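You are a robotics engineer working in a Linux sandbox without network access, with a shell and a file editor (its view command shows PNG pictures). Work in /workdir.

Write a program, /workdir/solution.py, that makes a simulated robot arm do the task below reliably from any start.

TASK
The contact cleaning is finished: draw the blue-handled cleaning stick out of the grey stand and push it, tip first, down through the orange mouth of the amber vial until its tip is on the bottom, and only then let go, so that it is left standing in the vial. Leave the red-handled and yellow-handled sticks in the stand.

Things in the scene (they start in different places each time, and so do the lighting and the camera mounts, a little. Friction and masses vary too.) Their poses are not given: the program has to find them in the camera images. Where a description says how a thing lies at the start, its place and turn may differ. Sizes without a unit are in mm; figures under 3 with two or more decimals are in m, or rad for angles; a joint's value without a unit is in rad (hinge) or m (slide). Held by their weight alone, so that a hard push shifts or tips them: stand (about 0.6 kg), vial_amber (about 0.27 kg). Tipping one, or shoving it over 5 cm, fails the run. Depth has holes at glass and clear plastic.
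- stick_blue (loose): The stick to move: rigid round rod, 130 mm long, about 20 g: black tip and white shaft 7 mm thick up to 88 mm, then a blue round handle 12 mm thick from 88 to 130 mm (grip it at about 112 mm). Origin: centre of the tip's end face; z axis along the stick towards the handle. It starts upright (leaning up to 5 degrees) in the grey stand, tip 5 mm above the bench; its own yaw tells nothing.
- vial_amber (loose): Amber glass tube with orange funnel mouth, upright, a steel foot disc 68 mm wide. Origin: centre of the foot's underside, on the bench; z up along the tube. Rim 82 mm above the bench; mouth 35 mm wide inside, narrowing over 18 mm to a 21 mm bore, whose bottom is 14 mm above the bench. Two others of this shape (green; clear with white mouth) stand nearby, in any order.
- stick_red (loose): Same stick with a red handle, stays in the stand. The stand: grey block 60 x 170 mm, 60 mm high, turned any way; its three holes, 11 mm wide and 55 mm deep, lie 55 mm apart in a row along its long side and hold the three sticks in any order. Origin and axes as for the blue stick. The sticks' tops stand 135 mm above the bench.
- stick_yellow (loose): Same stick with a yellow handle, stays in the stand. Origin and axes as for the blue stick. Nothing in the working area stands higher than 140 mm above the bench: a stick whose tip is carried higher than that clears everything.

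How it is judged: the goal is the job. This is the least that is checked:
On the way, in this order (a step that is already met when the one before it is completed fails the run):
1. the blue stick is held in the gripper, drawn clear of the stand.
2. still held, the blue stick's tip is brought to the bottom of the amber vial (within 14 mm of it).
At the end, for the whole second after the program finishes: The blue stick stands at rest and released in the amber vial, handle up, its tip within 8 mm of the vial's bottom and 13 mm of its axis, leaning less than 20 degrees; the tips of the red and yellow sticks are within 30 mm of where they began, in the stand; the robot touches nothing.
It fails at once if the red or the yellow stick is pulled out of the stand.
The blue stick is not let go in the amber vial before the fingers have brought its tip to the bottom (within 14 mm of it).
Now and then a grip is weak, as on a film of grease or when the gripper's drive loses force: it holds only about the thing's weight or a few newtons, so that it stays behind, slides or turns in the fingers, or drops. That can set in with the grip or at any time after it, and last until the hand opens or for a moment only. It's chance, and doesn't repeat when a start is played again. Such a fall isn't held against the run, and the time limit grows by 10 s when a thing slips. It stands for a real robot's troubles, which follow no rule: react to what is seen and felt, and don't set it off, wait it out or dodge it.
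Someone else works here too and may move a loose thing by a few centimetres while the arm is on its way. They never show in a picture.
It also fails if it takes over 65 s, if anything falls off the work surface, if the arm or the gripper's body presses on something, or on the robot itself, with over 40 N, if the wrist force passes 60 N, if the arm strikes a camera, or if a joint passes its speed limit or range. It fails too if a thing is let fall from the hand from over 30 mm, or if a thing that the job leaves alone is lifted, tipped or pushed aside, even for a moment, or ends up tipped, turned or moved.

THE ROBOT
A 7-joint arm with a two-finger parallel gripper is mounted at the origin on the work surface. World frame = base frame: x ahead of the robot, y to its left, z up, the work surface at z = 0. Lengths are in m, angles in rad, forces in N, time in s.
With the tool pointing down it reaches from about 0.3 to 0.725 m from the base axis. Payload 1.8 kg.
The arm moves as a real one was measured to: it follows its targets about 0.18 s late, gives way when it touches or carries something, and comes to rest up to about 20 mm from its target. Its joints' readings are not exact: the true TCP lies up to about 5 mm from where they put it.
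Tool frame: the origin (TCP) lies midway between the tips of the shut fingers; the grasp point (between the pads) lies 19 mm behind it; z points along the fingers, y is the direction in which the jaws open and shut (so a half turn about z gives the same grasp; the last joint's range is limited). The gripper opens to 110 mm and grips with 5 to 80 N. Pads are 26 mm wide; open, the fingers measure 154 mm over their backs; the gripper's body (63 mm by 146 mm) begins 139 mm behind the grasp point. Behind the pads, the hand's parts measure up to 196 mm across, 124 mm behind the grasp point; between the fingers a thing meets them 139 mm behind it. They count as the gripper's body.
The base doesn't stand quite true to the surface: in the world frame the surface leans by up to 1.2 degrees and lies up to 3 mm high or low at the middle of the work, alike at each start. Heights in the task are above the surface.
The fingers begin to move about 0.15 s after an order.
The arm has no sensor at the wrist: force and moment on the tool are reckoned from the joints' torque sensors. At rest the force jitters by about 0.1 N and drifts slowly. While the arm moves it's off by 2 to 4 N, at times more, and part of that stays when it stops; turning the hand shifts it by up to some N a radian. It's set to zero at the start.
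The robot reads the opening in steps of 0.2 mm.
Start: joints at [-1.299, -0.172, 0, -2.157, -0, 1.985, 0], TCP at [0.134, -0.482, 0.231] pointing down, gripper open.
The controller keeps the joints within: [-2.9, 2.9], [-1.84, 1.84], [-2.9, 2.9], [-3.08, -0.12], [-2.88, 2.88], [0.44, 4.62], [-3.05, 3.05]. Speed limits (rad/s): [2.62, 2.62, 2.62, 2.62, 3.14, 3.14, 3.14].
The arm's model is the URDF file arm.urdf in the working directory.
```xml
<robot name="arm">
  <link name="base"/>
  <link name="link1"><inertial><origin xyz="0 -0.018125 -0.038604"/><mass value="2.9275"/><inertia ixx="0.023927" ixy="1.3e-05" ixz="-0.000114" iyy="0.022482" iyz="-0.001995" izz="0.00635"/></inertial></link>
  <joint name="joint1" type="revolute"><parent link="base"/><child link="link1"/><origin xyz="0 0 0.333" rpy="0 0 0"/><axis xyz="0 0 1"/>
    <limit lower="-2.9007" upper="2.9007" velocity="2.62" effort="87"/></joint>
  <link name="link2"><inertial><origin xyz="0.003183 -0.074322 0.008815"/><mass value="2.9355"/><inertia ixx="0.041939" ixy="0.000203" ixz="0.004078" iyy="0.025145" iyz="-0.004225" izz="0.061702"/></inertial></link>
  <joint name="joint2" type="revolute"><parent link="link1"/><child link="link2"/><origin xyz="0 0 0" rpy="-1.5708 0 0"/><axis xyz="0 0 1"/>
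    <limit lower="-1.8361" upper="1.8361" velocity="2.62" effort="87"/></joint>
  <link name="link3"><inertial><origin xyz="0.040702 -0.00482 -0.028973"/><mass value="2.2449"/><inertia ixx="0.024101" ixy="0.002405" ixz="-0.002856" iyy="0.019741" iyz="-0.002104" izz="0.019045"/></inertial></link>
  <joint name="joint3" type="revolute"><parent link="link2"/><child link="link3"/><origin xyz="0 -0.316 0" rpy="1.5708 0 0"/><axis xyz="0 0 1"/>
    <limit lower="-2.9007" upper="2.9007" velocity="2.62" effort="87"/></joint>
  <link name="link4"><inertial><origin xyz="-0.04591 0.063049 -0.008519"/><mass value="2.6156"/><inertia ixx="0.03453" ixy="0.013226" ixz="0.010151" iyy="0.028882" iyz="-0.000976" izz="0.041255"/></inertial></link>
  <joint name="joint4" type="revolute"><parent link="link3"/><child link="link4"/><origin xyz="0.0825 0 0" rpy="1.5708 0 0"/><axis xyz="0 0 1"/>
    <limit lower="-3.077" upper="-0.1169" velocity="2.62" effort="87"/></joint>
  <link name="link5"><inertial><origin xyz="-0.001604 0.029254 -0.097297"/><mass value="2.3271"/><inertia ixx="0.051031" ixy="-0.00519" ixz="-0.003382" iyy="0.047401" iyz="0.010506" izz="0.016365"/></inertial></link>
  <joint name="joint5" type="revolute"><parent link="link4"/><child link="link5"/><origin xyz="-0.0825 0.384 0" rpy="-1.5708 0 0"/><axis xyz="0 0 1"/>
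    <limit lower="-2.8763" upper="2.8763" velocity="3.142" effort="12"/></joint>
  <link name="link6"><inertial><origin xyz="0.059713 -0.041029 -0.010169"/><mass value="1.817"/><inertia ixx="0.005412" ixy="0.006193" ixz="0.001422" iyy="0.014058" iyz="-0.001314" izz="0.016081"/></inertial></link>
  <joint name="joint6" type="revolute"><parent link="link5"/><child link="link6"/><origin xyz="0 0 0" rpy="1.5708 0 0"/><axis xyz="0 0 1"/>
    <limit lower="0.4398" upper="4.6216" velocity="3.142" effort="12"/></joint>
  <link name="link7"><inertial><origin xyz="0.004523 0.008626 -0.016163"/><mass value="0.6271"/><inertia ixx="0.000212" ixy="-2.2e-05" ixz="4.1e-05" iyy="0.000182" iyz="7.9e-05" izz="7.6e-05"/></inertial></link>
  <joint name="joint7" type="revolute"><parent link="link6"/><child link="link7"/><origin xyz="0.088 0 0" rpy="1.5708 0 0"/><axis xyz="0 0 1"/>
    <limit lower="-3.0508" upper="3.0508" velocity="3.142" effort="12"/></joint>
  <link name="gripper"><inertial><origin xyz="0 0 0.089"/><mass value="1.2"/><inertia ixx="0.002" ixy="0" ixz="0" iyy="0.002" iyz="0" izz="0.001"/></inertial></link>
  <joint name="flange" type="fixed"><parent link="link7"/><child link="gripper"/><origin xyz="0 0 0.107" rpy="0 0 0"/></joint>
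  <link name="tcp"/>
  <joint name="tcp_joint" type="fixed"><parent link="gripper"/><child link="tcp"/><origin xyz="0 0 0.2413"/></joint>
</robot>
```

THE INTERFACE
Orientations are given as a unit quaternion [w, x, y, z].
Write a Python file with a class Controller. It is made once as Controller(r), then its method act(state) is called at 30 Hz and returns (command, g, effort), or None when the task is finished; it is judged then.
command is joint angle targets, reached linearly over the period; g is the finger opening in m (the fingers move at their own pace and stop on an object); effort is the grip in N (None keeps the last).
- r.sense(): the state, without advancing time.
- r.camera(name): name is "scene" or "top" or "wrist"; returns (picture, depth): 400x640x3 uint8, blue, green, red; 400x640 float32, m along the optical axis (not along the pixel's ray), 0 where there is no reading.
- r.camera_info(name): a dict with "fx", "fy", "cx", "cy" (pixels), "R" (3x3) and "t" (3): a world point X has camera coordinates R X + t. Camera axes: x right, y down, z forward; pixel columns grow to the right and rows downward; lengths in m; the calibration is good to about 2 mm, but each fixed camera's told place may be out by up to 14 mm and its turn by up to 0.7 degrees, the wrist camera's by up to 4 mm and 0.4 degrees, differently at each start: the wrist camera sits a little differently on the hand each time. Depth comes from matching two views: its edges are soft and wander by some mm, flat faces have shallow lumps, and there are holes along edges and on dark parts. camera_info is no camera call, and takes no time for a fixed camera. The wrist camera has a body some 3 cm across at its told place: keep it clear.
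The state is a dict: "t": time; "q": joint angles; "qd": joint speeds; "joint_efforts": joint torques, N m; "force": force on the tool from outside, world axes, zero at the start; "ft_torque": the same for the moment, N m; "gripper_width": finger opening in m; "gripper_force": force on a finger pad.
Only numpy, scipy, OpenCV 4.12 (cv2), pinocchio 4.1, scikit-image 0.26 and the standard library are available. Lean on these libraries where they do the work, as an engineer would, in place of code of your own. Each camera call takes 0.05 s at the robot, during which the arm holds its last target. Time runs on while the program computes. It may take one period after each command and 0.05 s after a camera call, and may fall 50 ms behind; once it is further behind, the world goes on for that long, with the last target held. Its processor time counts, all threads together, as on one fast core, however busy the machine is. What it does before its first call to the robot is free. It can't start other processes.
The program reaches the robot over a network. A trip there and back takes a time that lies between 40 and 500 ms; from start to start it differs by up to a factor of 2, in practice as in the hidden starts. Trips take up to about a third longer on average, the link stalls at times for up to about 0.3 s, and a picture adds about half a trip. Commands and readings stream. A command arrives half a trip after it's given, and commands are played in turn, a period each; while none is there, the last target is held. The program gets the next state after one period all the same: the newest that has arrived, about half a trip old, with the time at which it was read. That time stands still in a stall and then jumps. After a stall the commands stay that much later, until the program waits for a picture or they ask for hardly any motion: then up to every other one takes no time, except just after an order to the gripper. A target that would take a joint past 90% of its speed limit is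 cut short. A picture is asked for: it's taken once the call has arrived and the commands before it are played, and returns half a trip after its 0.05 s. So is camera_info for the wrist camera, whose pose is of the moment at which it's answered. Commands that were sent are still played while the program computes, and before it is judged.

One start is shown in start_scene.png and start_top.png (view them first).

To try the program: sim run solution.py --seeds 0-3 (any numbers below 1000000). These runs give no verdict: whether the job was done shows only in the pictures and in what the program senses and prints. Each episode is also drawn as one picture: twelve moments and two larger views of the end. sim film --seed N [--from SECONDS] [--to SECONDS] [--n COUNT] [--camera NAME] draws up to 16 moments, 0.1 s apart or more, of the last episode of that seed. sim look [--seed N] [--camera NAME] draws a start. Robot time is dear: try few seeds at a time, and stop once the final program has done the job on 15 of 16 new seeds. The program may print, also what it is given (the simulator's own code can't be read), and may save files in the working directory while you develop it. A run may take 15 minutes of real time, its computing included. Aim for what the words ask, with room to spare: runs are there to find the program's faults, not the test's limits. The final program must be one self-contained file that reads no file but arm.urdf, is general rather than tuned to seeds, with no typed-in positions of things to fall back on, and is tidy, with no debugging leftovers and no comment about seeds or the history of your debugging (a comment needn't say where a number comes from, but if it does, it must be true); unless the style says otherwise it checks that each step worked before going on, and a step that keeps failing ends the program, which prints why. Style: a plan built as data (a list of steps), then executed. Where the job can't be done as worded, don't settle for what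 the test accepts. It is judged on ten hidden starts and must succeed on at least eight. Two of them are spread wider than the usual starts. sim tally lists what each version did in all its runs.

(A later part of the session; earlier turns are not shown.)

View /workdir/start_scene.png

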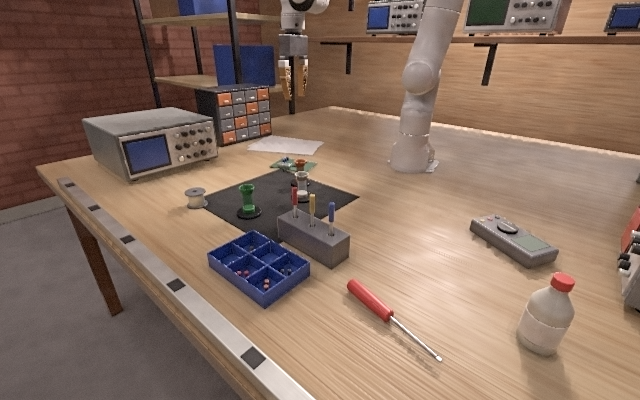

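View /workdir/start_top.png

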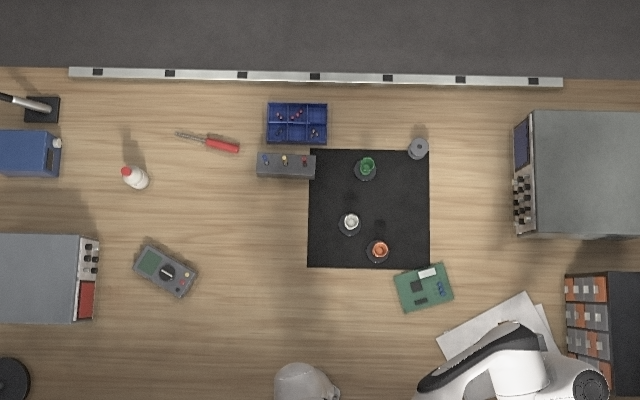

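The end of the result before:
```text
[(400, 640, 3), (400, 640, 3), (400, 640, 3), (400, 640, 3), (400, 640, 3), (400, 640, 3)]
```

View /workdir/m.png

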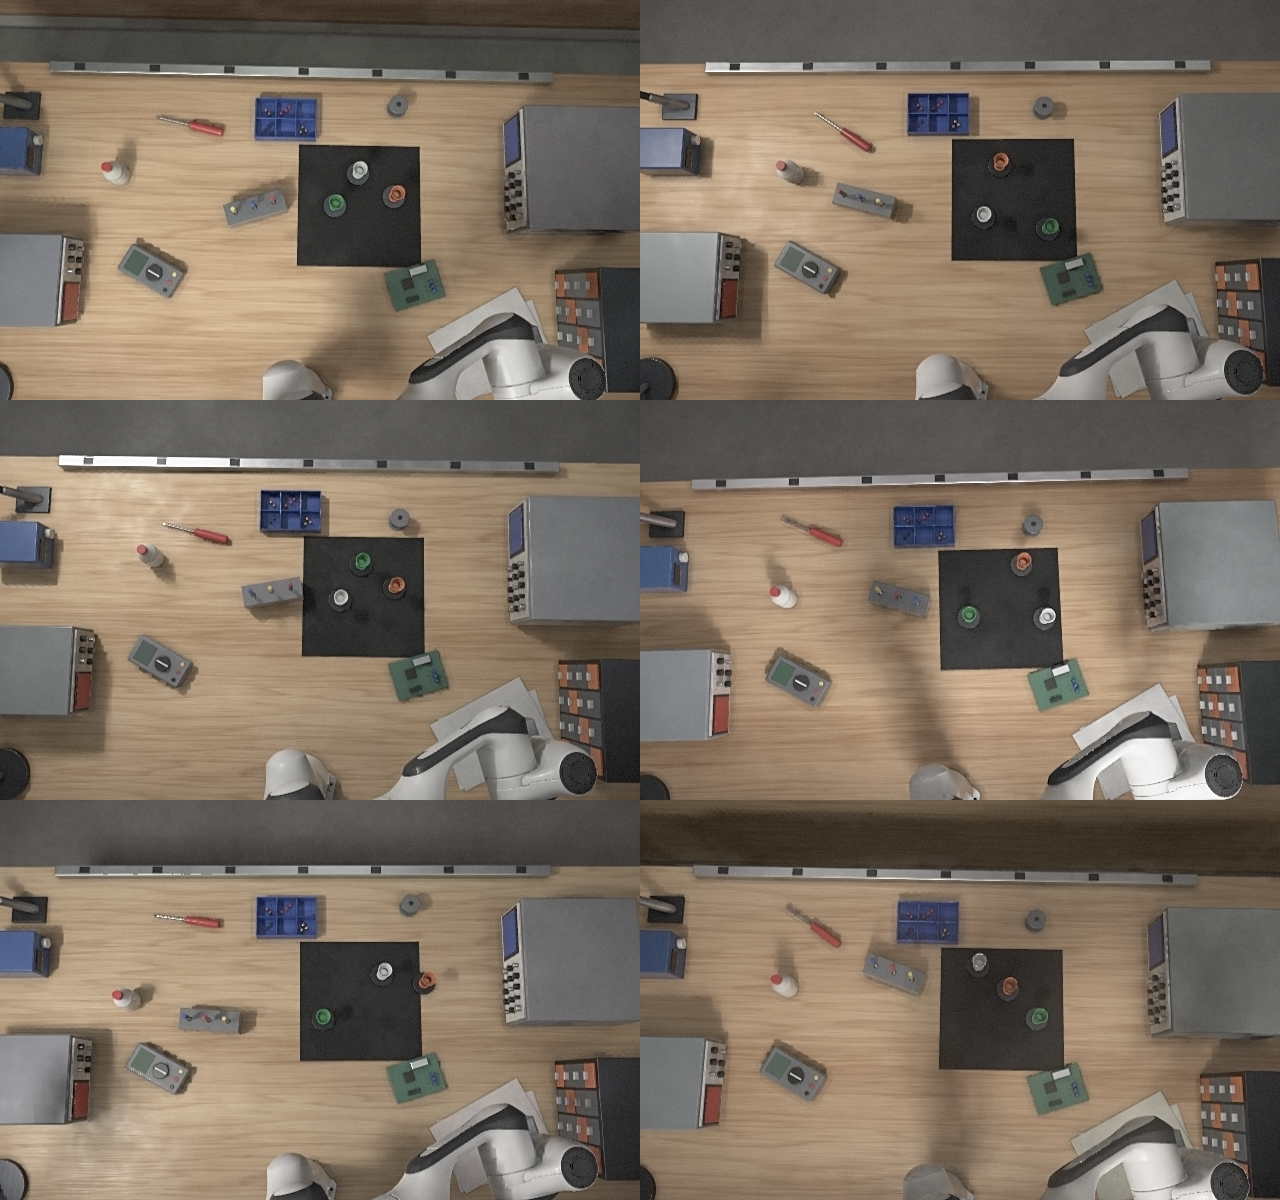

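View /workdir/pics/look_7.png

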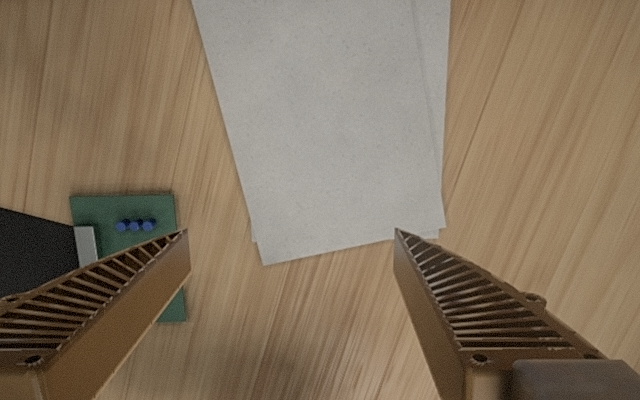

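```bash
cd /workdir; mkdir -p d; cat > probe.py <<'E'
import numpy as np, pinocchio as pin, pickle, time
np.set_printoptions(precision=4,suppress=True,linewidth=150)
M=pin.buildModelFromUrdf('arm.urdf');D=M.createData();F=M.getFrameId('tcp')
def fk(q):
    pin.framesForwardKinematics(M,D,np.array(q));return D.oMf[F].homogeneous.copy()
def ik(p,R,q):
    q=np.array(q,float)
    for i in range(100):
        T=fk(q);e=np.r_[p-T[:3,3],pin.log3(R@T[:3,:3].T)]
        if np.abs(e).max()<1e-6:break
        J=pin.computeFrameJacobian(M,D,q,F,pin.LOCAL_WORLD_ALIGNED)
        J[:,2]=0
        q+=np.clip(J.T@np.linalg.solve(J@J.T+1e-5*np.eye(6),e),-.2,.2)
    return q
def Rd(y):
    c,s=np.cos(y),np.sin(y);return np.array([[c,s,0],[s,-c,0],[0,0,-1.]])
class Controller:
    def __init__(s,r): s.r=r;s.g=s.run();s.log=[];s.shots=[]
    def act(s,st):
        s.st=st
        c=next(s.g,None)
        if c is not None:s.log.append((st,c))
        return c
    def shot(s,n):
        t0=s.r.sense()['t'];im,d=s.r.camera(n);t1=s.r.sense()['t'];i=s.r.camera_info(n);st=s.r.sense()
        s.shots.append(dict(n=n,im=im,d=d,i=i,st=st));print(n,t0,t1,st['t'])
        T=np.eye(4);T[:3,:3]=i['R'];T[:3,3]=i['t'];T=np.linalg.inv(T)
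        if n=='wrist':print(np.linalg.inv(fk(st['q']))@T)
        else: print(T)
        print({k:v for k,v in i.items() if k not in 'Rt'})
    def run(s):
        q=np.array(s.st['q']);print(s.st,fk(q))
        for n in('top','scene','wrist'):s.shot(n)
        for p,y,g in(((.5,.13,.25),0,.1),((.5,.13,.17),0,.04),((.5,-.14,.28),0,.012),((.5,-.14,.17),0,.0)):
            q1=ik(np.array(p),Rd(y),q);N=75 if np.abs(q1-q).max()>.5 else 40
            for k in range(N+45):
                u=min(1,(k+1)/N);u=u**3*(10-15*u+6*u*u)
                yield q+(q1-q)*u,g,20
            q=q1;print('err',fk(s.st['q'])[:3,3]-p,np.array(s.st['q'])-q,s.st['force'],s.st['gripper_width']);s.shot('wrist')
        pickle.dump((s.log,s.shots),open('d/probe%d.pkl'%(time.time()%10000),'wb'))
E
time sim run probe.py --seeds 1-2; ls d
```

```text
seed 1: ran (16.47 s)
  peaks (forces smoothed over 0.04 s; joint_speed as a share of its limit): {'wrist_N': 1.43, 'joint_speed': 0.45}
  printed:
    {'t': 0.0, 'q': array([-1.299 , -0.17  ,  0.    , -2.159 ,  0.    ,  1.9851, -0.    ]), 'qd': array([-0.0009, -0.0001,  0.0015,  0.0009,  0.0007,  0.0011,  0.0009]), 'joint_efforts': array([ -0.5621, -27.4621,  -0.7852,  25.669 ,   0.715 ,   2.8233,   0.0783]), 'force': array([0., 0., 0.]), 'ft_torque': array([ 0.005 , -0.0115,  0.0034]), 'gripper_force': 0.0, 'gripper_width': 0.110608} [[ 0.2685 -0.9633 -0.0011  0.134 ]
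     [-0.9633 -0.2685  0.0038 -0.4806]
     [-0.0039 -0.     -1.      0.2292]
     [ 0.      0.      0.      1.    ]]
    top 0.0 0.125 0.125
    [[ 0.0144 -0.9878  0.155   0.2611]
     [-0.9999 -0.0151 -0.0033 -0.0153]
     [ 0.0056 -0.1549 -0.9879  1.5495]
     [ 0.      0.      0.      1.    ]]
    {'fx': 539.6357429052822, 'fy': 539.6357429052822, 'cx': 314.4752742174891, 'cy': 209.2314299806769}
    scene 0.125 0.2833 0.2833
    [[-0.651   0.3988 -0.6459  1.0841]
     [ 0.7587  0.316  -0.5696  0.4608]
     [-0.023  -0.8609 -0.5083  0.4525]
     [ 0.      0.      0.      1.    ]]
    {'fx': 308.54455671827657, 'fy': 308.54455671827657, 'cx': 321.375697389484, 'cy': 199.74154673933515}
    wrist 0.2833 0.4417 0.5167
    [[ 0.0007 -0.9706 -0.2407  0.0799]
     [ 1.      0.0007 -0.0001  0.0164]
     [ 0.0003 -0.2407  0.9706 -0.2221]
     [ 0.      0.      0.      1.    ]]
    {'fx': 431.6209836953562, 'fy': 431.6209836953562, 'cx': 326.8415224718767, 'cy': 201.06882098009405}
    err [-0.0013  0.0005 -0.0071] [-0.0105 -0.0102  0.0125 -0.0319  0.      0.032  -0.0098] [ 1.6046  5.5447 -0.1834] 0.09990399999999999
    wrist 4.5167 4.675 4.75
    [[ 0.0007 -0.9706 -0.2407  0.0799]
     [ 1.      0.0007 -0.0001  0.0164]
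     [ 0.0003 -0.2407  0.9706 -0.2221]
     [ 0.      0.      0.      1.    ]]
    {'fx': 431.6209836953562, 'fy': 431.6209836953562, 'cx': 326.8415224718767, 'cy': 201.06882098009405}
    err [-0.0023  0.0004 -0.0033] [-0.0105  0.0121  0.0125  0.009   0.     -0.0128 -0.0098] [0.3711 5.4304 0.1705] 0.039917
    wrist 7.5833 7.75 7.825
    [[ 0.0007 -0.9706 -0.2407  0.0799]
     [ 1.      0.0007 -0.0001  0.0164]
     [ 0.0003 -0.2407  0.9706 -0.2221]
     [ 0.      0.      0.      1.    ]]
    {'fx': 431.6209836953562, 'fy': 431.6209836953562, 'cx': 326.8415224718767, 'cy': 201.06882098009405}
    err [ 0.0046  0.0028 -0.0108] [ 0.0071  0.0115  0.0003 -0.0154  0.      0.0294  0.027 ] [ 2.7262  5.0488 -0.0342] 0.012042
    wrist 11.825 11.9917 12.0667
    [[ 0.0007 -0.9706 -0.2407  0.0799]
     [ 1.      0.0007 -0.0001  0.0164]
     [ 0.0003 -0.2407  0.9706 -0.2221]
     [ 0.      0.      0.      1.    ]]
    {'fx': 431.6209836953562, 'fy': 431.6209836953562, 'cx': 326.8415224718767, 'cy': 201.06882098009405}
    err [-0.0013  0.0044 -0.0038] [ 0.0071  0.0128  0.0003  0.0085  0.     -0.0126  0.0269] [2.4009 5.9171 0.121 ] 0.000446
    wrist 14.9 15.0667 15.1417
    [[ 0.0007 -0.9706 -0.2407  0.0799]
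     [ 1.      0.0007 -0.0001  0.0164]
     [ 0.0003 -0.2407  0.9706 -0.2221]
     [ 0.      0.      0.      1.    ]]
    {'fx': 431.6209836953562, 'fy': 431.6209836953562, 'cx': 326.8415224718767, 'cy': 201.06882098009405}
seed 2: ran (16.67 s)
  peaks (forces smoothed over 0.04 s; joint_speed as a share of its limit): {'wrist_N': 1.43, 'joint_speed': 0.45}
  printed:
    {'t': 0.0, 'q': array([-1.299 , -0.17  ,  0.    , -2.159 , -0.    ,  1.9851,  0.    ]), 'qd': array([ 0.0009,  0.0004,  0.0009, -0.0011,  0.0006,  0.0004,  0.0005]), 'joint_efforts': array([ -0.5663, -27.4875,  -0.8266,  25.6357,   0.6979,   2.8145,   0.0487]), 'force': array([0., 0., 0.]), 'ft_torque': array([ 0.0013,  0.0066, -0.0036]), 'gripper_force': 0.0, 'gripper_width': 0.110608} [[ 0.2685 -0.9633 -0.0011  0.134 ]
     [-0.9633 -0.2685  0.0038 -0.4806]
     [-0.0039  0.     -1.      0.2292]
     [ 0.      0.      0.      1.    ]]
    top 0.0 0.1417 0.1417
    [[ 0.0016 -0.9881  0.1537  0.2657]
     [-0.9995  0.0034  0.0328 -0.0478]
     [-0.0329 -0.1537 -0.9876  1.5595]
     [ 0.      0.      0.      1.    ]]
    {'fx': 539.6357429052822, 'fy': 539.6357429052822, 'cx': 314.4752742174891, 'cy': 209.2314299806769}
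    scene 0.1417 0.3167 0.3167
    [[-0.6548  0.3547 -0.6674  1.0666]
     [ 0.7556  0.3261 -0.568   0.4705]
     [ 0.0162 -0.8763 -0.4816  0.4461]
     [ 0.      0.      0.      1.    ]]
    {'fx': 308.54455671827657, 'fy': 308.54455671827657, 'cx': 321.375697389484, 'cy': 199.74154673933515}
    wrist 0.3167 0.5 0.5833
    [[ 0.0007 -0.9706 -0.2407  0.0799]
     [ 1.      0.0007 -0.0001  0.0164]
     [ 0.0003 -0.2407  0.9706 -0.2221]
     [ 0.      0.      0.      1.    ]]
    {'fx': 431.6209836953562, 'fy': 431.6209836953562, 'cx': 326.8415224718767, 'cy': 201.06882098009405}
    err [-0.0013  0.0005 -0.0071] [-0.0105 -0.0102  0.0125 -0.0319  0.      0.032  -0.0098] [ 1.1453 -0.0144  1.1731] 0.09990399999999999
    wrist 4.5833 4.7667 4.85
    [[ 0.0007 -0.9706 -0.2407  0.0799]
     [ 1.      0.0007 -0.0001  0.0164]
     [ 0.0003 -0.2407  0.9706 -0.2221]
     [ 0.      0.      0.      1.    ]]
    {'fx': 431.6209836953562, 'fy': 431.6209836953562, 'cx': 326.8415224718767, 'cy': 201.06882098009405}
    err [-0.0023  0.0004 -0.0033] [-0.0105  0.0121  0.0125  0.009   0.     -0.0128 -0.0098] [ 0.4421 -0.4118 -0.2915] 0.039917
    wrist 7.6833 7.8667 7.9583
    [[ 0.0007 -0.9706 -0.2407  0.0799]
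     [ 1.      0.0007 -0.0001  0.0164]
     [ 0.0003 -0.2407  0.9706 -0.2221]
     [ 0.      0.      0.      1.    ]]
    {'fx': 431.6209836953562, 'fy': 431.6209836953562, 'cx': 326.8415224718767, 'cy': 201.06882098009405}
    err [ 0.0046  0.0028 -0.0108] [ 0.0071  0.0115  0.0003 -0.0154  0.      0.0294  0.027 ] [ 0.1164  0.3452 -0.5854] 0.012042
    wrist 11.9583 12.1417 12.2333
    [[ 0.0007 -0.9706 -0.2407  0.0799]
     [ 1.      0.0007 -0.0001  0.0164]
     [ 0.0003 -0.2407  0.9706 -0.2221]
     [ 0.      0.      0.      1.    ]]
    {'fx': 431.6209836953562, 'fy': 431.6209836953562, 'cx': 326.8415224718767, 'cy': 201.06882098009405}
    err [-0.0013  0.0044 -0.0038] [ 0.0071  0.0128  0.0003  0.0085  0.     -0.0126  0.0269] [ 1.2892  1.3058 -0.9741] 0.000446
    wrist 15.0667 15.25 15.3333
    [[ 0.0007 -0.9706 -0.2407  0.0799]
     [ 1.      0.0007 -0.0001  0.0164]
     [ 0.0003 -0.2407  0.9706 -0.2221]
     [ 0.      0.      0.      1.    ]]
    {'fx': 431.6209836953562, 'fy': 431.6209836953562, 'cx': 326.8415224718767, 'cy': 201.06882098009405}
seed 1 drawn, picture: /workdir/pics/film_2_1.png
seed 2 drawn, picture: /workdir/pics/film_2_2.png
2 run
probe3563.pkl

real	0m12.413s
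user	0m0.027s
sys	0m0.008s
```

```bash
cd /workdir; ls d; python3 -c "
import matplotlib" ; cat > v.py <<'E'
import pickle,sys,cv2,numpy as np,glob
log,sh=pickle.load(open(glob.glob('d/probe*')[0],'rb'))
rows=[]
for s in sh[3:]:
    d=cv2.applyColorMap(np.clip((s['d']-.1)/.45*255,0,255).astype('u1'),cv2.COLORMAP_TURBO);d[s['d']==0]=0
    rows.append(np.hstack([s['im'],d]))
cv2.imwrite('m.png',np.vstack(rows))
np.set_printoptions(precision=4,suppress=True,linewidth=150)
for st,c in log[115:210:3]: print(round(st['t'],3),c[0],st['q']-c[0],st['force'].round(1),round(st['gripper_width'],4))
E
python3 v.py
```

View /workdir/m.png

```text
probe3563.pkl
4.342 [ 0.2543 -0.1317  0.     -2.0644 -0.      1.9327  0.2544] [-0.0105 -0.0102  0.0125 -0.0319  0.      0.032  -0.0098] [ 1.6  5.6 -0.2] 0.0999
4.45 [ 0.2543 -0.1317  0.     -2.0644 -0.      1.9327  0.2544] [-0.0105 -0.0102  0.0125 -0.0319  0.      0.032  -0.0098] [ 1.4  5.5 -0.2] 0.0999
4.783 [ 0.2543 -0.1316  0.     -2.0646 -0.      1.9329  0.2544] [-0.0105 -0.0103  0.0125 -0.0318 -0.      0.0317 -0.0098] [ 1.5  5.7 -0.3] 0.0999
4.883 [ 0.2543 -0.1307  0.     -2.0667 -0.      1.9359  0.2544] [-0.0105 -0.0112  0.0125 -0.0296  0.      0.0287 -0.0098] [ 1.4  5.6 -0.3] 0.0999
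4.983 [ 0.2543 -0.1282  0.     -2.0726 -0.      1.9444  0.2544] [-0.0105 -0.0138  0.0125 -0.0237  0.      0.0202 -0.0098] [ 1.3  5.2 -0.1] 0.0995
5.083 [ 0.2543 -0.1236  0.     -2.083  -0.      1.9594  0.2544] [-0.0105 -0.0181  0.0125 -0.0133 -0.      0.0053 -0.0098] [1.3 5.8 0.1] 0.0709
5.183 [ 0.2543 -0.1173  0.     -2.0976 -0.      1.9803  0.2544] [-0.0105 -0.023   0.0125  0.0013  0.     -0.0157 -0.0098] [1.3 6.  1.2] 0.0444
5.283 [ 0.2543 -0.1096  0.     -2.1155 -0.      2.0059  0.2544] [-0.0105 -0.0267  0.0125  0.0192  0.     -0.0413 -0.0098] [1.6 6.2 0.6] 0.0406
5.383 [ 0.2543 -0.1011  0.     -2.135  -0.      2.034   0.2544] [-0.0105 -0.0273  0.0125  0.0387  0.     -0.0691 -0.0098] [1.4 5.3 1.4] 0.0401
5.483 [ 0.2543 -0.0926  0.     -2.1546 -0.      2.062   0.2544] [-0.0105 -0.0249  0.0125  0.0546  0.     -0.0874 -0.0098] [1.2 5.2 1. ] 0.0399
5.583 [ 0.2543 -0.0848  0.     -2.1725 -0.      2.0876  0.2544] [-0.0105 -0.0205  0.0125  0.0609  0.     -0.0908 -0.0098] [0.8 4.5 1.2] 0.0399
5.683 [ 0.2543 -0.0785  0.     -2.1871 -0.      2.1086  0.2544] [-0.0105 -0.0145  0.0125  0.0588  0.     -0.084  -0.0098] [1.5 5.6 1. ] 0.0399
5.783 [ 0.2543 -0.074   0.     -2.1975 -0.      2.1235  0.2544] [-0.0105 -0.0073  0.0125  0.0508  0.     -0.0706 -0.0098] [1.9 3.9 0.2] 0.0399
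5.883 [ 0.2543 -0.0714  0.     -2.2034 -0.      2.132   0.2544] [-0.0105 -0.      0.0125  0.0394  0.     -0.0537 -0.0098] [ 0.9  5.8 -0.3] 0.0399
5.983 [ 0.2543 -0.0705  0.     -2.2055 -0.      2.135   0.2544] [-0.0105  0.0063  0.0125  0.0272  0.     -0.0365 -0.0098] [-0.5  4.8 -0.2] 0.0399
6.083 [ 0.2543 -0.0704  0.     -2.2057 -0.      2.1353  0.2544] [-0.0105  0.0106  0.0125  0.0171  0.     -0.023  -0.0098] [2.4 5.1 0.6] 0.0399
6.183 [ 0.2543 -0.0704  0.     -2.2057 -0.      2.1353  0.2544] [-0.0105  0.0121  0.0125  0.0111  0.     -0.0157 -0.0098] [ 0.8  5.  -0.4] 0.0399
6.283 [ 0.2543 -0.0704  0.     -2.2057 -0.      2.1353  0.2544] [-0.0105  0.0121  0.0125  0.009   0.     -0.0136 -0.0098] [ 0.2  5.6 -0.3] 0.0399
6.383 [ 0.2543 -0.0704  0.     -2.2057 -0.      2.1353  0.2544] [-0.0105  0.0121  0.0125  0.009   0.     -0.0132 -0.0098] [ 0.   5.4 -0. ] 0.0399
6.483 [ 0.2543 -0.0704  0.     -2.2057 -0.      2.1353  0.2544] [-0.0105  0.0121  0.0125  0.009   0.     -0.0129 -0.0098] [0.4 5.6 0.1] 0.0399
6.583 [ 0.2543 -0.0704  0.     -2.2057 -0.      2.1353  0.2544] [-0.0105  0.0121  0.0125  0.009   0.     -0.0128 -0.0098] [ 0.4  5.5 -0. ] 0.0399
6.683 [ 0.2543 -0.0704  0.     -2.2057 -0.      2.1353  0.2544] [-0.0105  0.0121  0.0125  0.009   0.     -0.0128 -0.0098] [ 0.4  5.6 -0.1] 0.0399
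6.775 [ 0.2543 -0.0704  0.     -2.2057 -0.      2.1353  0.2544] [-0.0105  0.0121  0.0125  0.009   0.     -0.0128 -0.0098] [0.5 5.6 0.2] 0.0399
6.883 [ 0.2543 -0.0704  0.     -2.2057 -0.      2.1353  0.2544] [-0.0105  0.0121  0.0125  0.009   0.     -0.0128 -0.0098] [0.4 5.8 0.1] 0.0399
6.983 [ 0.2543 -0.0704  0.     -2.2057 -0.      2.1353  0.2544] [-0.0105  0.0121  0.0125  0.009   0.     -0.0128 -0.0098] [ 0.5  5.6 -0.1] 0.0399
7.083 [ 0.2543 -0.0704  0.     -2.2057 -0.      2.1353  0.2544] [-0.0105  0.0121  0.0125  0.009   0.     -0.0128 -0.0098] [0.5 5.6 0.4] 0.0399
7.183 [ 0.2543 -0.0704  0.     -2.2057 -0.      2.1353  0.2544] [-0.0105  0.0121  0.0125  0.009   0.     -0.0128 -0.0098] [0.4 5.4 0. ] 0.0399
7.283 [ 0.2543 -0.0704  0.     -2.2057 -0.      2.1353  0.2544] [-0.0105  0.0121  0.0125  0.009   0.     -0.0128 -0.0098] [0.6 5.6 0.1] 0.0399
7.383 [ 0.2543 -0.0704  0.     -2.2057 -0.      2.1353  0.2544] [-0.0105  0.0121  0.0125  0.009   0.     -0.0128 -0.0098] [0.5 5.6 0.2] 0.0399
7.483 [ 0.2543 -0.0704  0.     -2.2057 -0.      2.1353  0.2544] [-0.0105  0.0121  0.0125  0.009   0.     -0.0128 -0.0098] [0.4 5.7 0.1] 0.0399
7.583 [ 0.2543 -0.0704  0.     -2.2057 -0.      2.1353  0.2544] [-0.0104  0.0121  0.0125  0.009   0.     -0.0128 -0.0098] [0.4 5.4 0.2] 0.0399
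7.925 [ 0.2536 -0.0705  0.     -2.2054 -0.      2.1349  0.2536] [-0.0097  0.0122  0.0125  0.0087  0.     -0.0124 -0.009 ] [0.4 5.5 0.1] 0.0399
Traceback (most recent call last):
  File "<string>", line 2, in <module>
    import matplotlib
ModuleNotFoundError: No module named 'matplotlib'
```

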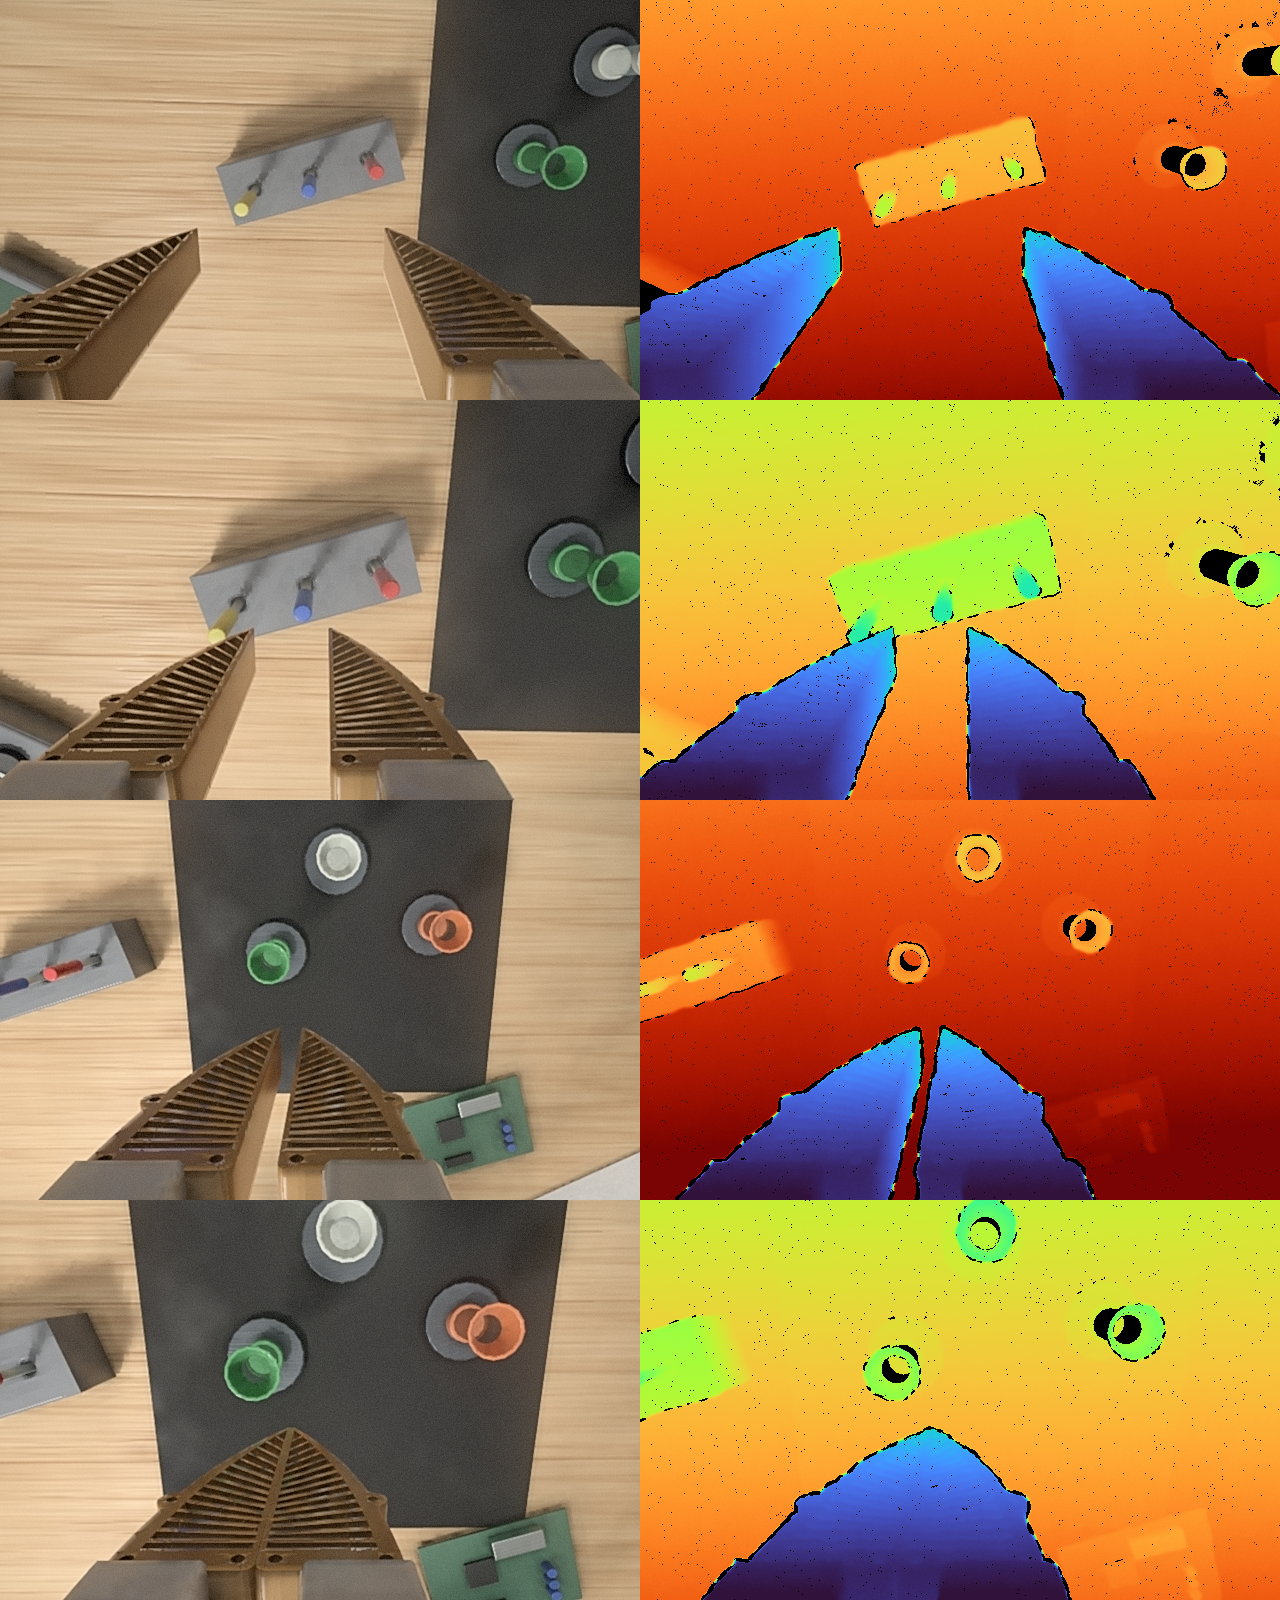

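```bash
cd /workdir; cat > probe2.py <<'E'
import numpy as np, pinocchio as pin, pickle, time
exec(open('probe.py').read().split('class Controller')[0])
class Controller:
    def __init__(s,r): s.r=r;s.g=s.run();s.log=[]
    def act(s,st):
        s.st=st
        c=next(s.g,None)
        if c is not None:s.log.append((st,c))
        return c
    def run(s):
        q=np.array(s.st['q'])
        q1=ik(np.array([.5,0,.33]),Rd(0),q)
        for k in range(90):
            u=min(1,(k+1)/70);u=u**3*(10-15*u+6*u*u)
            yield q+(q1-q)*u,.1,20
        q=q1.copy()
        sg=np.array([1,1,-1,1,1,-1,1.])
        for v,T in((.04,2.5),(-.04,3.5),(.12,1.5),(-.12,1.5),(.3,.7),(-.3,.7),(.015,4),(0,0)):
            for k in range(int(T*30)):
                q=q+sg*v/30; yield q,.1,20
            for k in range(20): yield q,.1,20
        for d in (.02,.02,-.03,-.03,-.02,.06,-.06):
            q=q+sg*d
            for k in range(22): yield q,.1,20
        pickle.dump(s.log,open('d/id.pkl','wb'))
E
sim run probe2.py --seeds 3; cat > plot.py <<'E'
import cv2,numpy as np
def plot(panels,t,fn,W=1500,H=170):
    out=[]
    for name,ys in panels:
        im=np.full((H,W,3),255,'u1');lo=min(np.nanmin(y) for y in ys);hi=max(np.nanmax(y) for y in ys)+1e-9
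        X=lambda x:(x-t[0])/(t[-1]-t[0])*(W-1);Y=lambda y:H-5-(y-lo)/(hi-lo)*(H-10)
        for k in range(int(t[0])+1,int(t[-1])+1):
            cv2.line(im,(int(X(k)),0),(int(X(k)),H),(225,)*3);cv2.putText(im,str(k),(int(X(k)),H-3),0,.35,(0,0,0))
        cv2.line(im,(0,int(Y(0))),(W,int(Y(0))),(150,)*3)
        for y,c in zip(ys,((0,0,255),(0,160,0),(255,0,0),(0,0,0))):
            cv2.polylines(im,[np.c_[X(t),Y(y)].astype('i4')],False,c,1,cv2.LINE_AA)
        cv2.putText(im,f'{name} [{lo:.4f},{hi:.4f}]',(3,12),0,.45,(0,0,0));im[-1]=0;out.append(im)
    cv2.imwrite(fn,np.vstack(out))
E
python3 -c "
import pickle,numpy as np
from plot import plot
L=pickle.load(open('d/id.pkl','rb'))[90:]
t=np.array([s['t'] for s,c in L]);q=np.array([s['q'] for s,c in L]);c=np.array([c[0] for s,c in L]);f=np.array([s['force'] for s,c in L])
plot([(f'j{j+1}',[c[:,j]-c[0,j],q[:,j]-c[0,j],(c-q)[:,j]]) for j in range(7)]+[('f',list(f.T))],t,'m.png',H=190)"
```

View /workdir/m.png

```text
seed 3: ran (29.23 s)
  peaks (forces smoothed over 0.04 s; joint_speed as a share of its limit): {'wrist_N': 1.37, 'joint_speed': 0.4}
seed 3 drawn, picture: /workdir/pics/film_3_3.png
1 run
```

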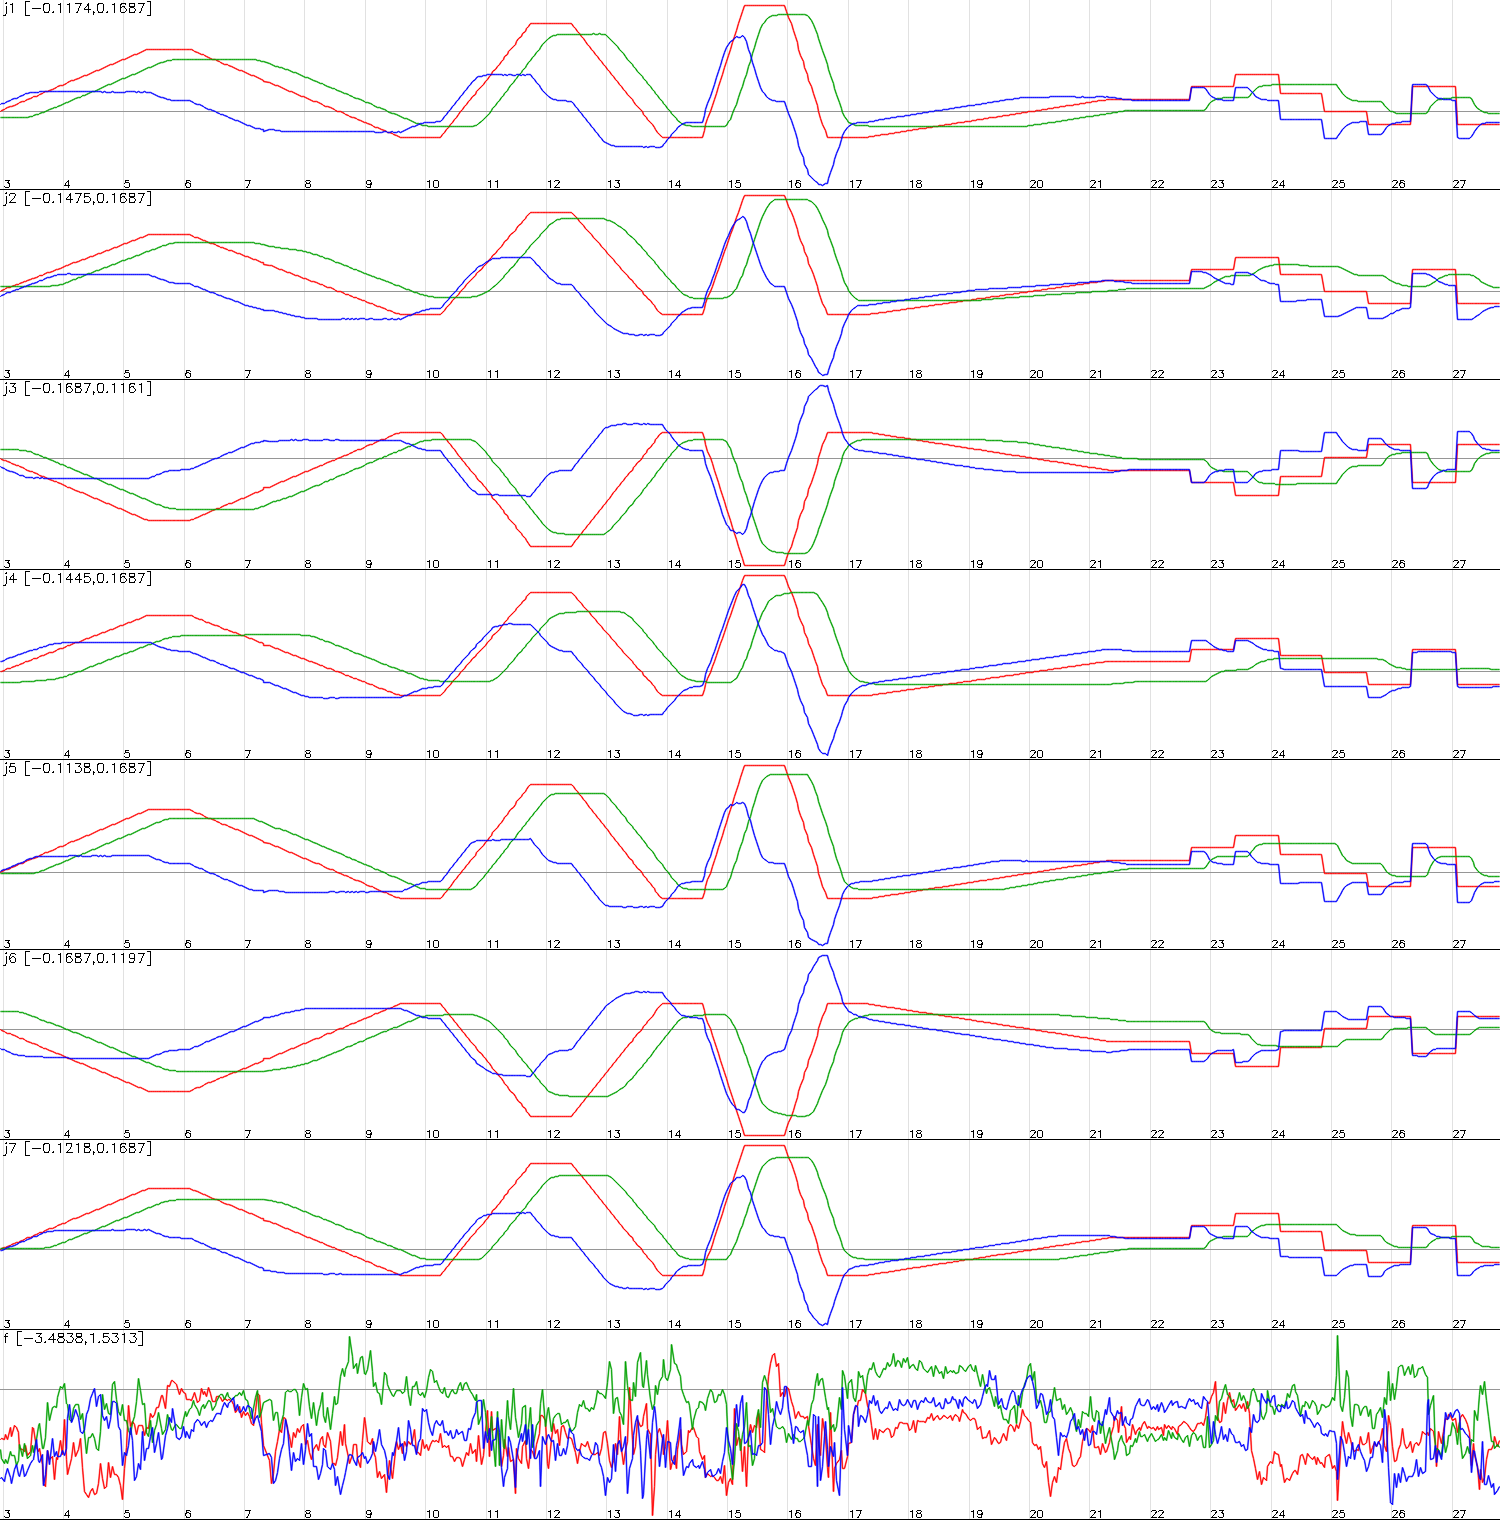

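```bash
cd /workdir; cat > fit.py <<'E'
import pickle,numpy as np,glob
from scipy.optimize import least_squares
from plot import plot
np.set_printoptions(precision=4,suppress=True,linewidth=150)
L=pickle.load(open('d/id.pkl','rb'))
t=np.array([s['t'] for s,c in L]);q=np.array([s['q'] for s,c in L]);c=np.array([c[0] for s,c in L])
print(np.round(t[::20]-np.arange(len(t))[::20]/30,3))
tc=np.arange(len(t))/30
P=[]
def sim(p,j):
    d,tau,hi,lo,m=p;dt=1/120;ts=np.arange(0,tc[-1],dt);u=np.interp(ts-d,tc,c[:,j]);x=q[0,j];v=0;o=[]
    for k in u:
        f=m*v/dt+k-x
        v=(f-hi if f>hi else f-lo if f<lo else 0)/(m/dt+tau);x+=v*dt;o.append(x)
    return np.interp(t,ts,o)
for j in range(7):
    r=least_squares(lambda p:(sim(p,j)-q[:,j])[90:],[.1,.15,.02,-.02,.003],x_scale=[.1,.1,.01,.01,.003],bounds=([0,0,0,-1,0],[1,1,1,0,1]))
    print(j+1,r.x,np.std(r.fun));P.append((f'j{j+1}',[r.fun]))
plot(P,t[90:],'m.png')
for i in range(1,len(t)-1):
    if i>85 and np.all(c[i]==c[i-15]) and not np.all(c[i]==c[i+1]): print(round(t[i],1),c[i]-q[i])
E
python3 fit.py
```

View /workdir/m.png

```text
[ 0.    -0.058 -0.058 -0.058 -0.05  -0.058 -0.05  -0.058 -0.05  -0.05  -0.058 -0.058 -0.05  -0.05  -0.058 -0.05  -0.05  -0.05  -0.058 -0.058 -0.058
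 -0.058 -0.05  -0.05  -0.05  -0.05  -0.05  -0.058 -0.05  -0.05  -0.058 -0.05  -0.058 -0.05  -0.05  -0.05  -0.058 -0.058 -0.05  -0.05  -0.058 -0.05 ]
1 [ 0.1417  0.1432  0.0171 -0.018   0.0079] 0.00123794221937542
2 [ 0.1587  0.1694  0.0133 -0.0314  0.0149] 0.0037897837688283943
3 [ 0.1785  0.1206  0.0127 -0.0178  0.002 ] 0.0019905252472739673
4 [ 0.1167  0.2261  0.0345 -0.0265  0.0271] 0.0029209806959935806
5 [ 0.1626  0.1133  0.0132 -0.0157  0.0039] 0.0008894217289386245
6 [ 0.15    0.1585  0.0176 -0.0311  0.0031] 0.0012773372624277346
7 [ 0.1677  0.1216  0.0181 -0.0246  0.0008] 0.001087603417433154
2.9 [ 0.0088 -0.0101 -0.0122  0.0163  0.     -0.0285 -0.0037]
6.1 [ 0.0166  0.0127 -0.0181  0.0355  0.0136 -0.0318  0.0184]
10.2 [-0.0172 -0.0304  0.0118 -0.0255 -0.0145  0.0179 -0.0247]
12.4 [ 0.0161  0.0111 -0.0185  0.0349  0.0141 -0.032   0.0191]
14.6 [-0.0173 -0.0287  0.0117 -0.0244 -0.0145  0.0179 -0.0249]
16.0 [ 0.0156  0.0071 -0.019   0.0328  0.0143 -0.0324  0.0198]
17.3 [-0.0178 -0.0248  0.0115 -0.0222 -0.0146  0.0182 -0.0257]
22.6 [ 0.0173  0.0135 -0.0176  0.0353  0.0127 -0.0315  0.0172]
23.4 [ 0.0172  0.0119 -0.0178  0.0355  0.0129 -0.0324  0.0177]
24.1 [ 0.017   0.012  -0.018   0.0356  0.0132 -0.0324  0.018 ]
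24.8 [-0.013  -0.0147  0.0106  0.0044 -0.0163 -0.0015 -0.0121]
25.6 [-0.017  -0.0282  0.0123 -0.0252 -0.015   0.0171 -0.0242]
26.3 [-0.0171 -0.0298  0.0121 -0.0259 -0.0147  0.0184 -0.0244]
27.0 [ 0.0175  0.01   -0.0177  0.0344  0.013  -0.0308  0.0181]
```

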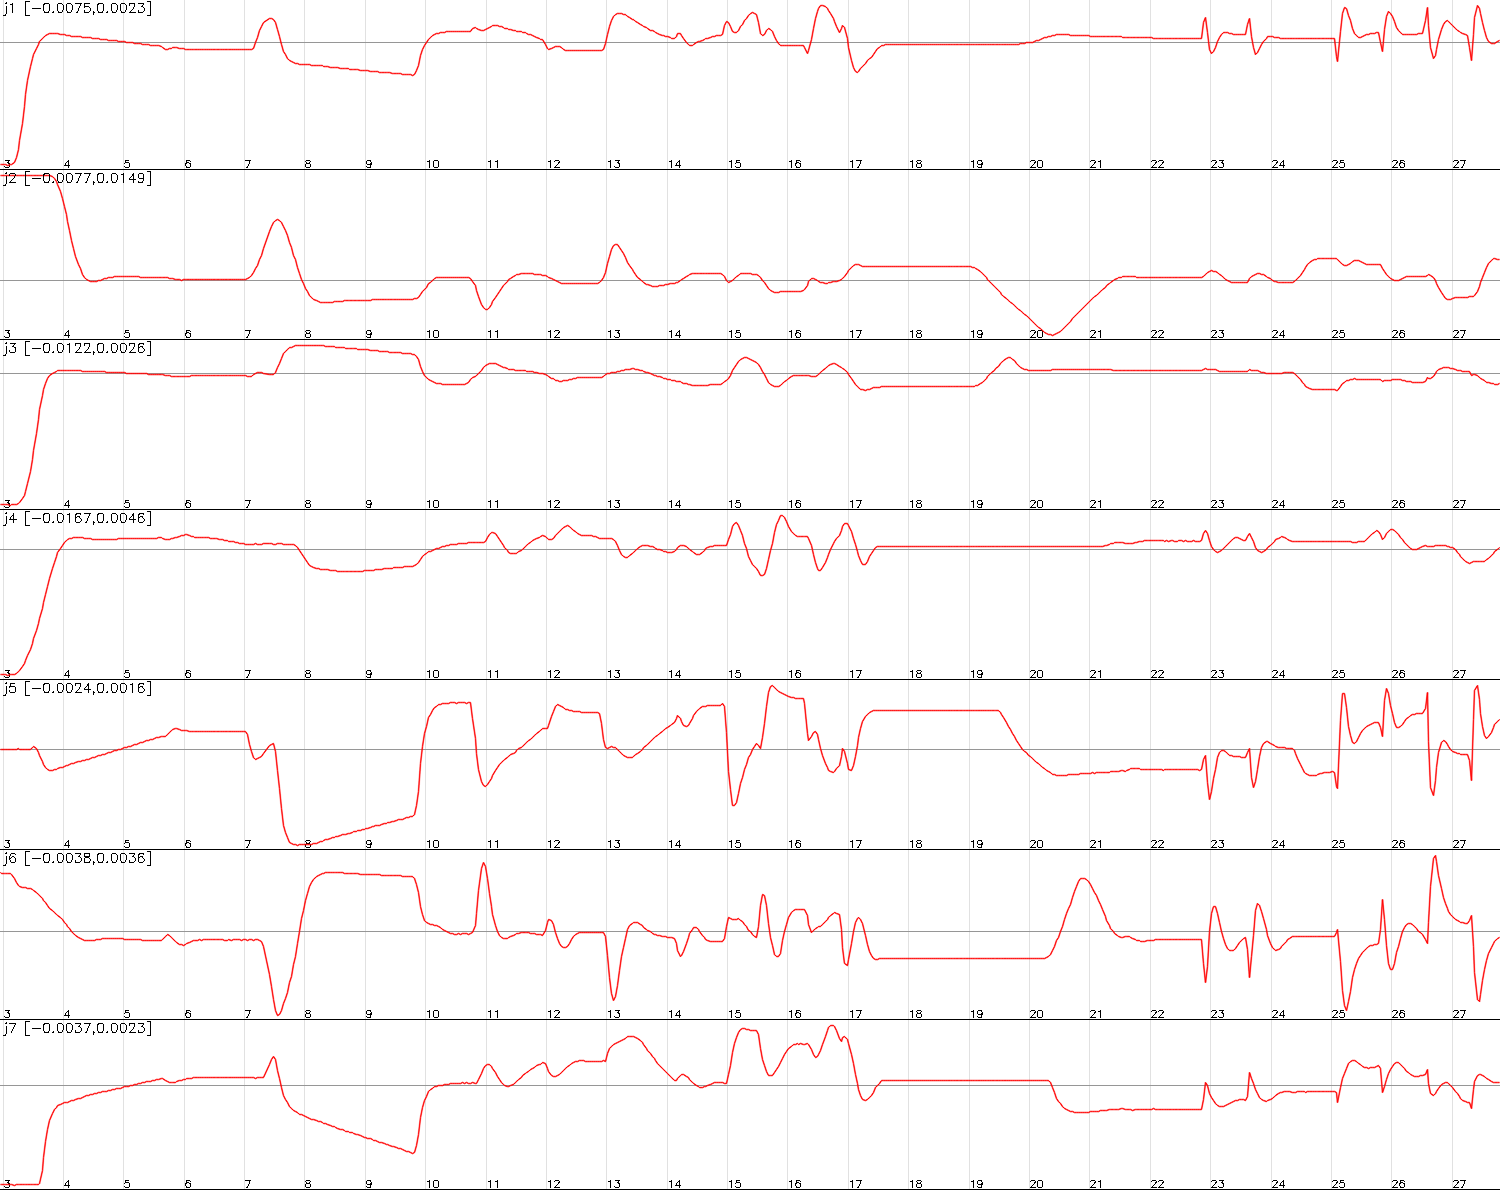

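```bash
cd /workdir; cat > fit2.py <<'E'
import pickle,numpy as np,glob
exec(open('probe.py').read().split('class Controller')[0])
from scipy.optimize import least_squares
from scipy.signal import savgol_filter
from plot import plot
def load(L,shots=None):
    t=np.array([s['t'] for s,c in L]);q=np.array([s['q'] for s,c in L]);c=np.array([c[0] for s,c in L]);qd=np.array([s['qd'] for s,c in L])
    return t,q,qd,c
A=load(pickle.load(open('d/id.pkl','rb')));B=load(pickle.load(open(glob.glob('d/probe*')[0],'rb'))[0])
FL=M.getFrameId('gripper')
for name,fr,kx in(('flange',FL,750),('flange',FL,400),('tcp',F,400)):
  print(name,kx)
  for t,q,qd,c in(A,B):
    for i in range(20,len(t)-1):
      if np.all(c[i]==c[i-15]) and not np.all(c[i]==c[i+1]):
        J=pin.computeFrameJacobian(M,D,q[i],fr,pin.LOCAL_WORLD_ALIGNED)
        K=J.T@np.diag([kx]*3+[15]*3)@J+np.diag([40,30,50,25,35,25,10])
        print(round(t[i],1),(K@(c[i]-q[i])).round(2))
E
python3 fit2.py
```

```text
flange 750
2.9 [-0.43 -4.84 -1.46  3.85 -0.11 -0.35 -0.04]
6.1 [ 0.55 -1.99 -1.01  3.68  0.82 -0.24  0.47]
10.2 [-1.62 -4.25 -0.41  0.8  -1.06  0.48 -0.57]
12.4 [ 0.51 -2.36 -1.05  3.77  0.85 -0.27  0.48]
14.6 [-1.66 -3.99 -0.45  0.74 -1.06  0.49 -0.57]
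16.0 [ 0.37 -3.2  -1.19  4.04  0.86 -0.31  0.49]
17.3 [-1.79 -3.31 -0.58  0.54 -1.09  0.51 -0.58]
22.6 [ 0.57 -1.73 -1.03  3.65  0.76 -0.19  0.46]
23.4 [ 0.56 -2.15 -1.04  3.87  0.78 -0.21  0.47]
24.1 [ 0.54 -2.16 -1.04  3.85  0.79 -0.22  0.47]
24.8 [-1.31 -4.84 -0.26  3.52 -1.    0.57 -0.31]
25.6 [-1.66 -3.82 -0.41  0.53 -1.05  0.4  -0.57]
26.3 [-1.64 -4.1  -0.4   0.68 -1.05  0.47 -0.57]
27.0 [ 0.64 -2.53 -0.95  4.07  0.79 -0.12  0.47]
4.5 [-0.24 -1.86 -1.31  3.66  0.03 -0.18  0.27]
7.6 [-0.19 -1.99 -1.24  0.82  0.06  0.63  0.27]
11.8 [-1.52 -4.94 -1.3   3.91 -0.31 -0.29 -0.56]
flange 400
2.9 [-0.06 -2.71 -1.06  2.23 -0.04 -0.54 -0.04]
6.1 [ 0.46 -0.81 -1.11  2.3   0.78 -0.56  0.47]
10.2 [-1.03 -2.85  0.23  0.28 -0.95  0.62 -0.57]
12.4 [ 0.43 -1.04 -1.13  2.35  0.79 -0.57  0.48]
14.6 [-1.05 -2.68  0.21  0.26 -0.95  0.62 -0.57]
16.0 [ 0.35 -1.56 -1.22  2.47  0.8  -0.59  0.49]
17.3 [-1.13 -2.26  0.14  0.17 -0.97  0.63 -0.58]
22.6 [ 0.49 -0.66 -1.11  2.29  0.75 -0.54  0.46]
23.4 [ 0.48 -0.92 -1.12  2.41  0.75 -0.55  0.47]
24.1 [ 0.47 -0.92 -1.13  2.4   0.76 -0.56  0.47]
24.8 [-0.85 -2.91  0.22  2.06 -0.93  0.41 -0.31]
25.6 [-1.05 -2.57  0.24  0.13 -0.94  0.55 -0.57]
26.3 [-1.04 -2.76  0.24  0.22 -0.94  0.62 -0.57]
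27.0 [ 0.53 -1.16 -1.07  2.52  0.76 -0.47  0.47]
4.5 [-0.02 -0.78 -1.07  2.25  0.06 -0.54  0.27]
7.6 [ 0.01 -1.34 -1.03  0.44  0.08  0.6   0.27]
11.8 [-0.81 -2.78 -0.57  2.25 -0.21 -0.52 -0.56]
tcp 400
2.9 [ 0.04 -2.35 -0.92  1.8  -0.18 -0.97 -0.04]
6.1 [ 1.17 -1.12 -0.43  2.31  1.38 -0.66  0.47]
10.2 [-1.89 -2.19 -0.54  0.32 -1.83  0.66 -0.57]
12.4 [ 1.12 -1.32 -0.47  2.33  1.42 -0.72  0.48]
14.6 [-1.91 -2.07 -0.55  0.32 -1.84  0.68 -0.57]
16.0 [ 1.04 -1.71 -0.54  2.39  1.44 -0.83  0.49]
17.3 [-1.99 -1.75 -0.62  0.29 -1.88  0.75 -0.58]
22.6 [ 1.25 -0.96 -0.38  2.28  1.29 -0.57  0.46]
23.4 [ 1.23 -1.17 -0.4   2.38  1.32 -0.62  0.47]
24.1 [ 1.21 -1.19 -0.41  2.38  1.34 -0.64  0.47]
24.8 [-1.67 -2.51 -0.56  2.23 -1.67  0.68 -0.31]
25.6 [-1.84 -1.86 -0.49  0.06 -1.79  0.54 -0.57]
26.3 [-1.86 -2.06 -0.51  0.21 -1.81  0.65 -0.57]
27.0 [ 1.28 -1.39 -0.35  2.54  1.35 -0.49  0.47]
4.5 [ 0.08 -1.05 -0.97  2.2  -0.   -0.53  0.27]
7.6 [ 0.04 -1.41 -1.    1.01  0.    0.96  0.27]
11.8 [-0.81 -2.48 -0.52  1.87 -0.56 -0.88 -0.56]
```

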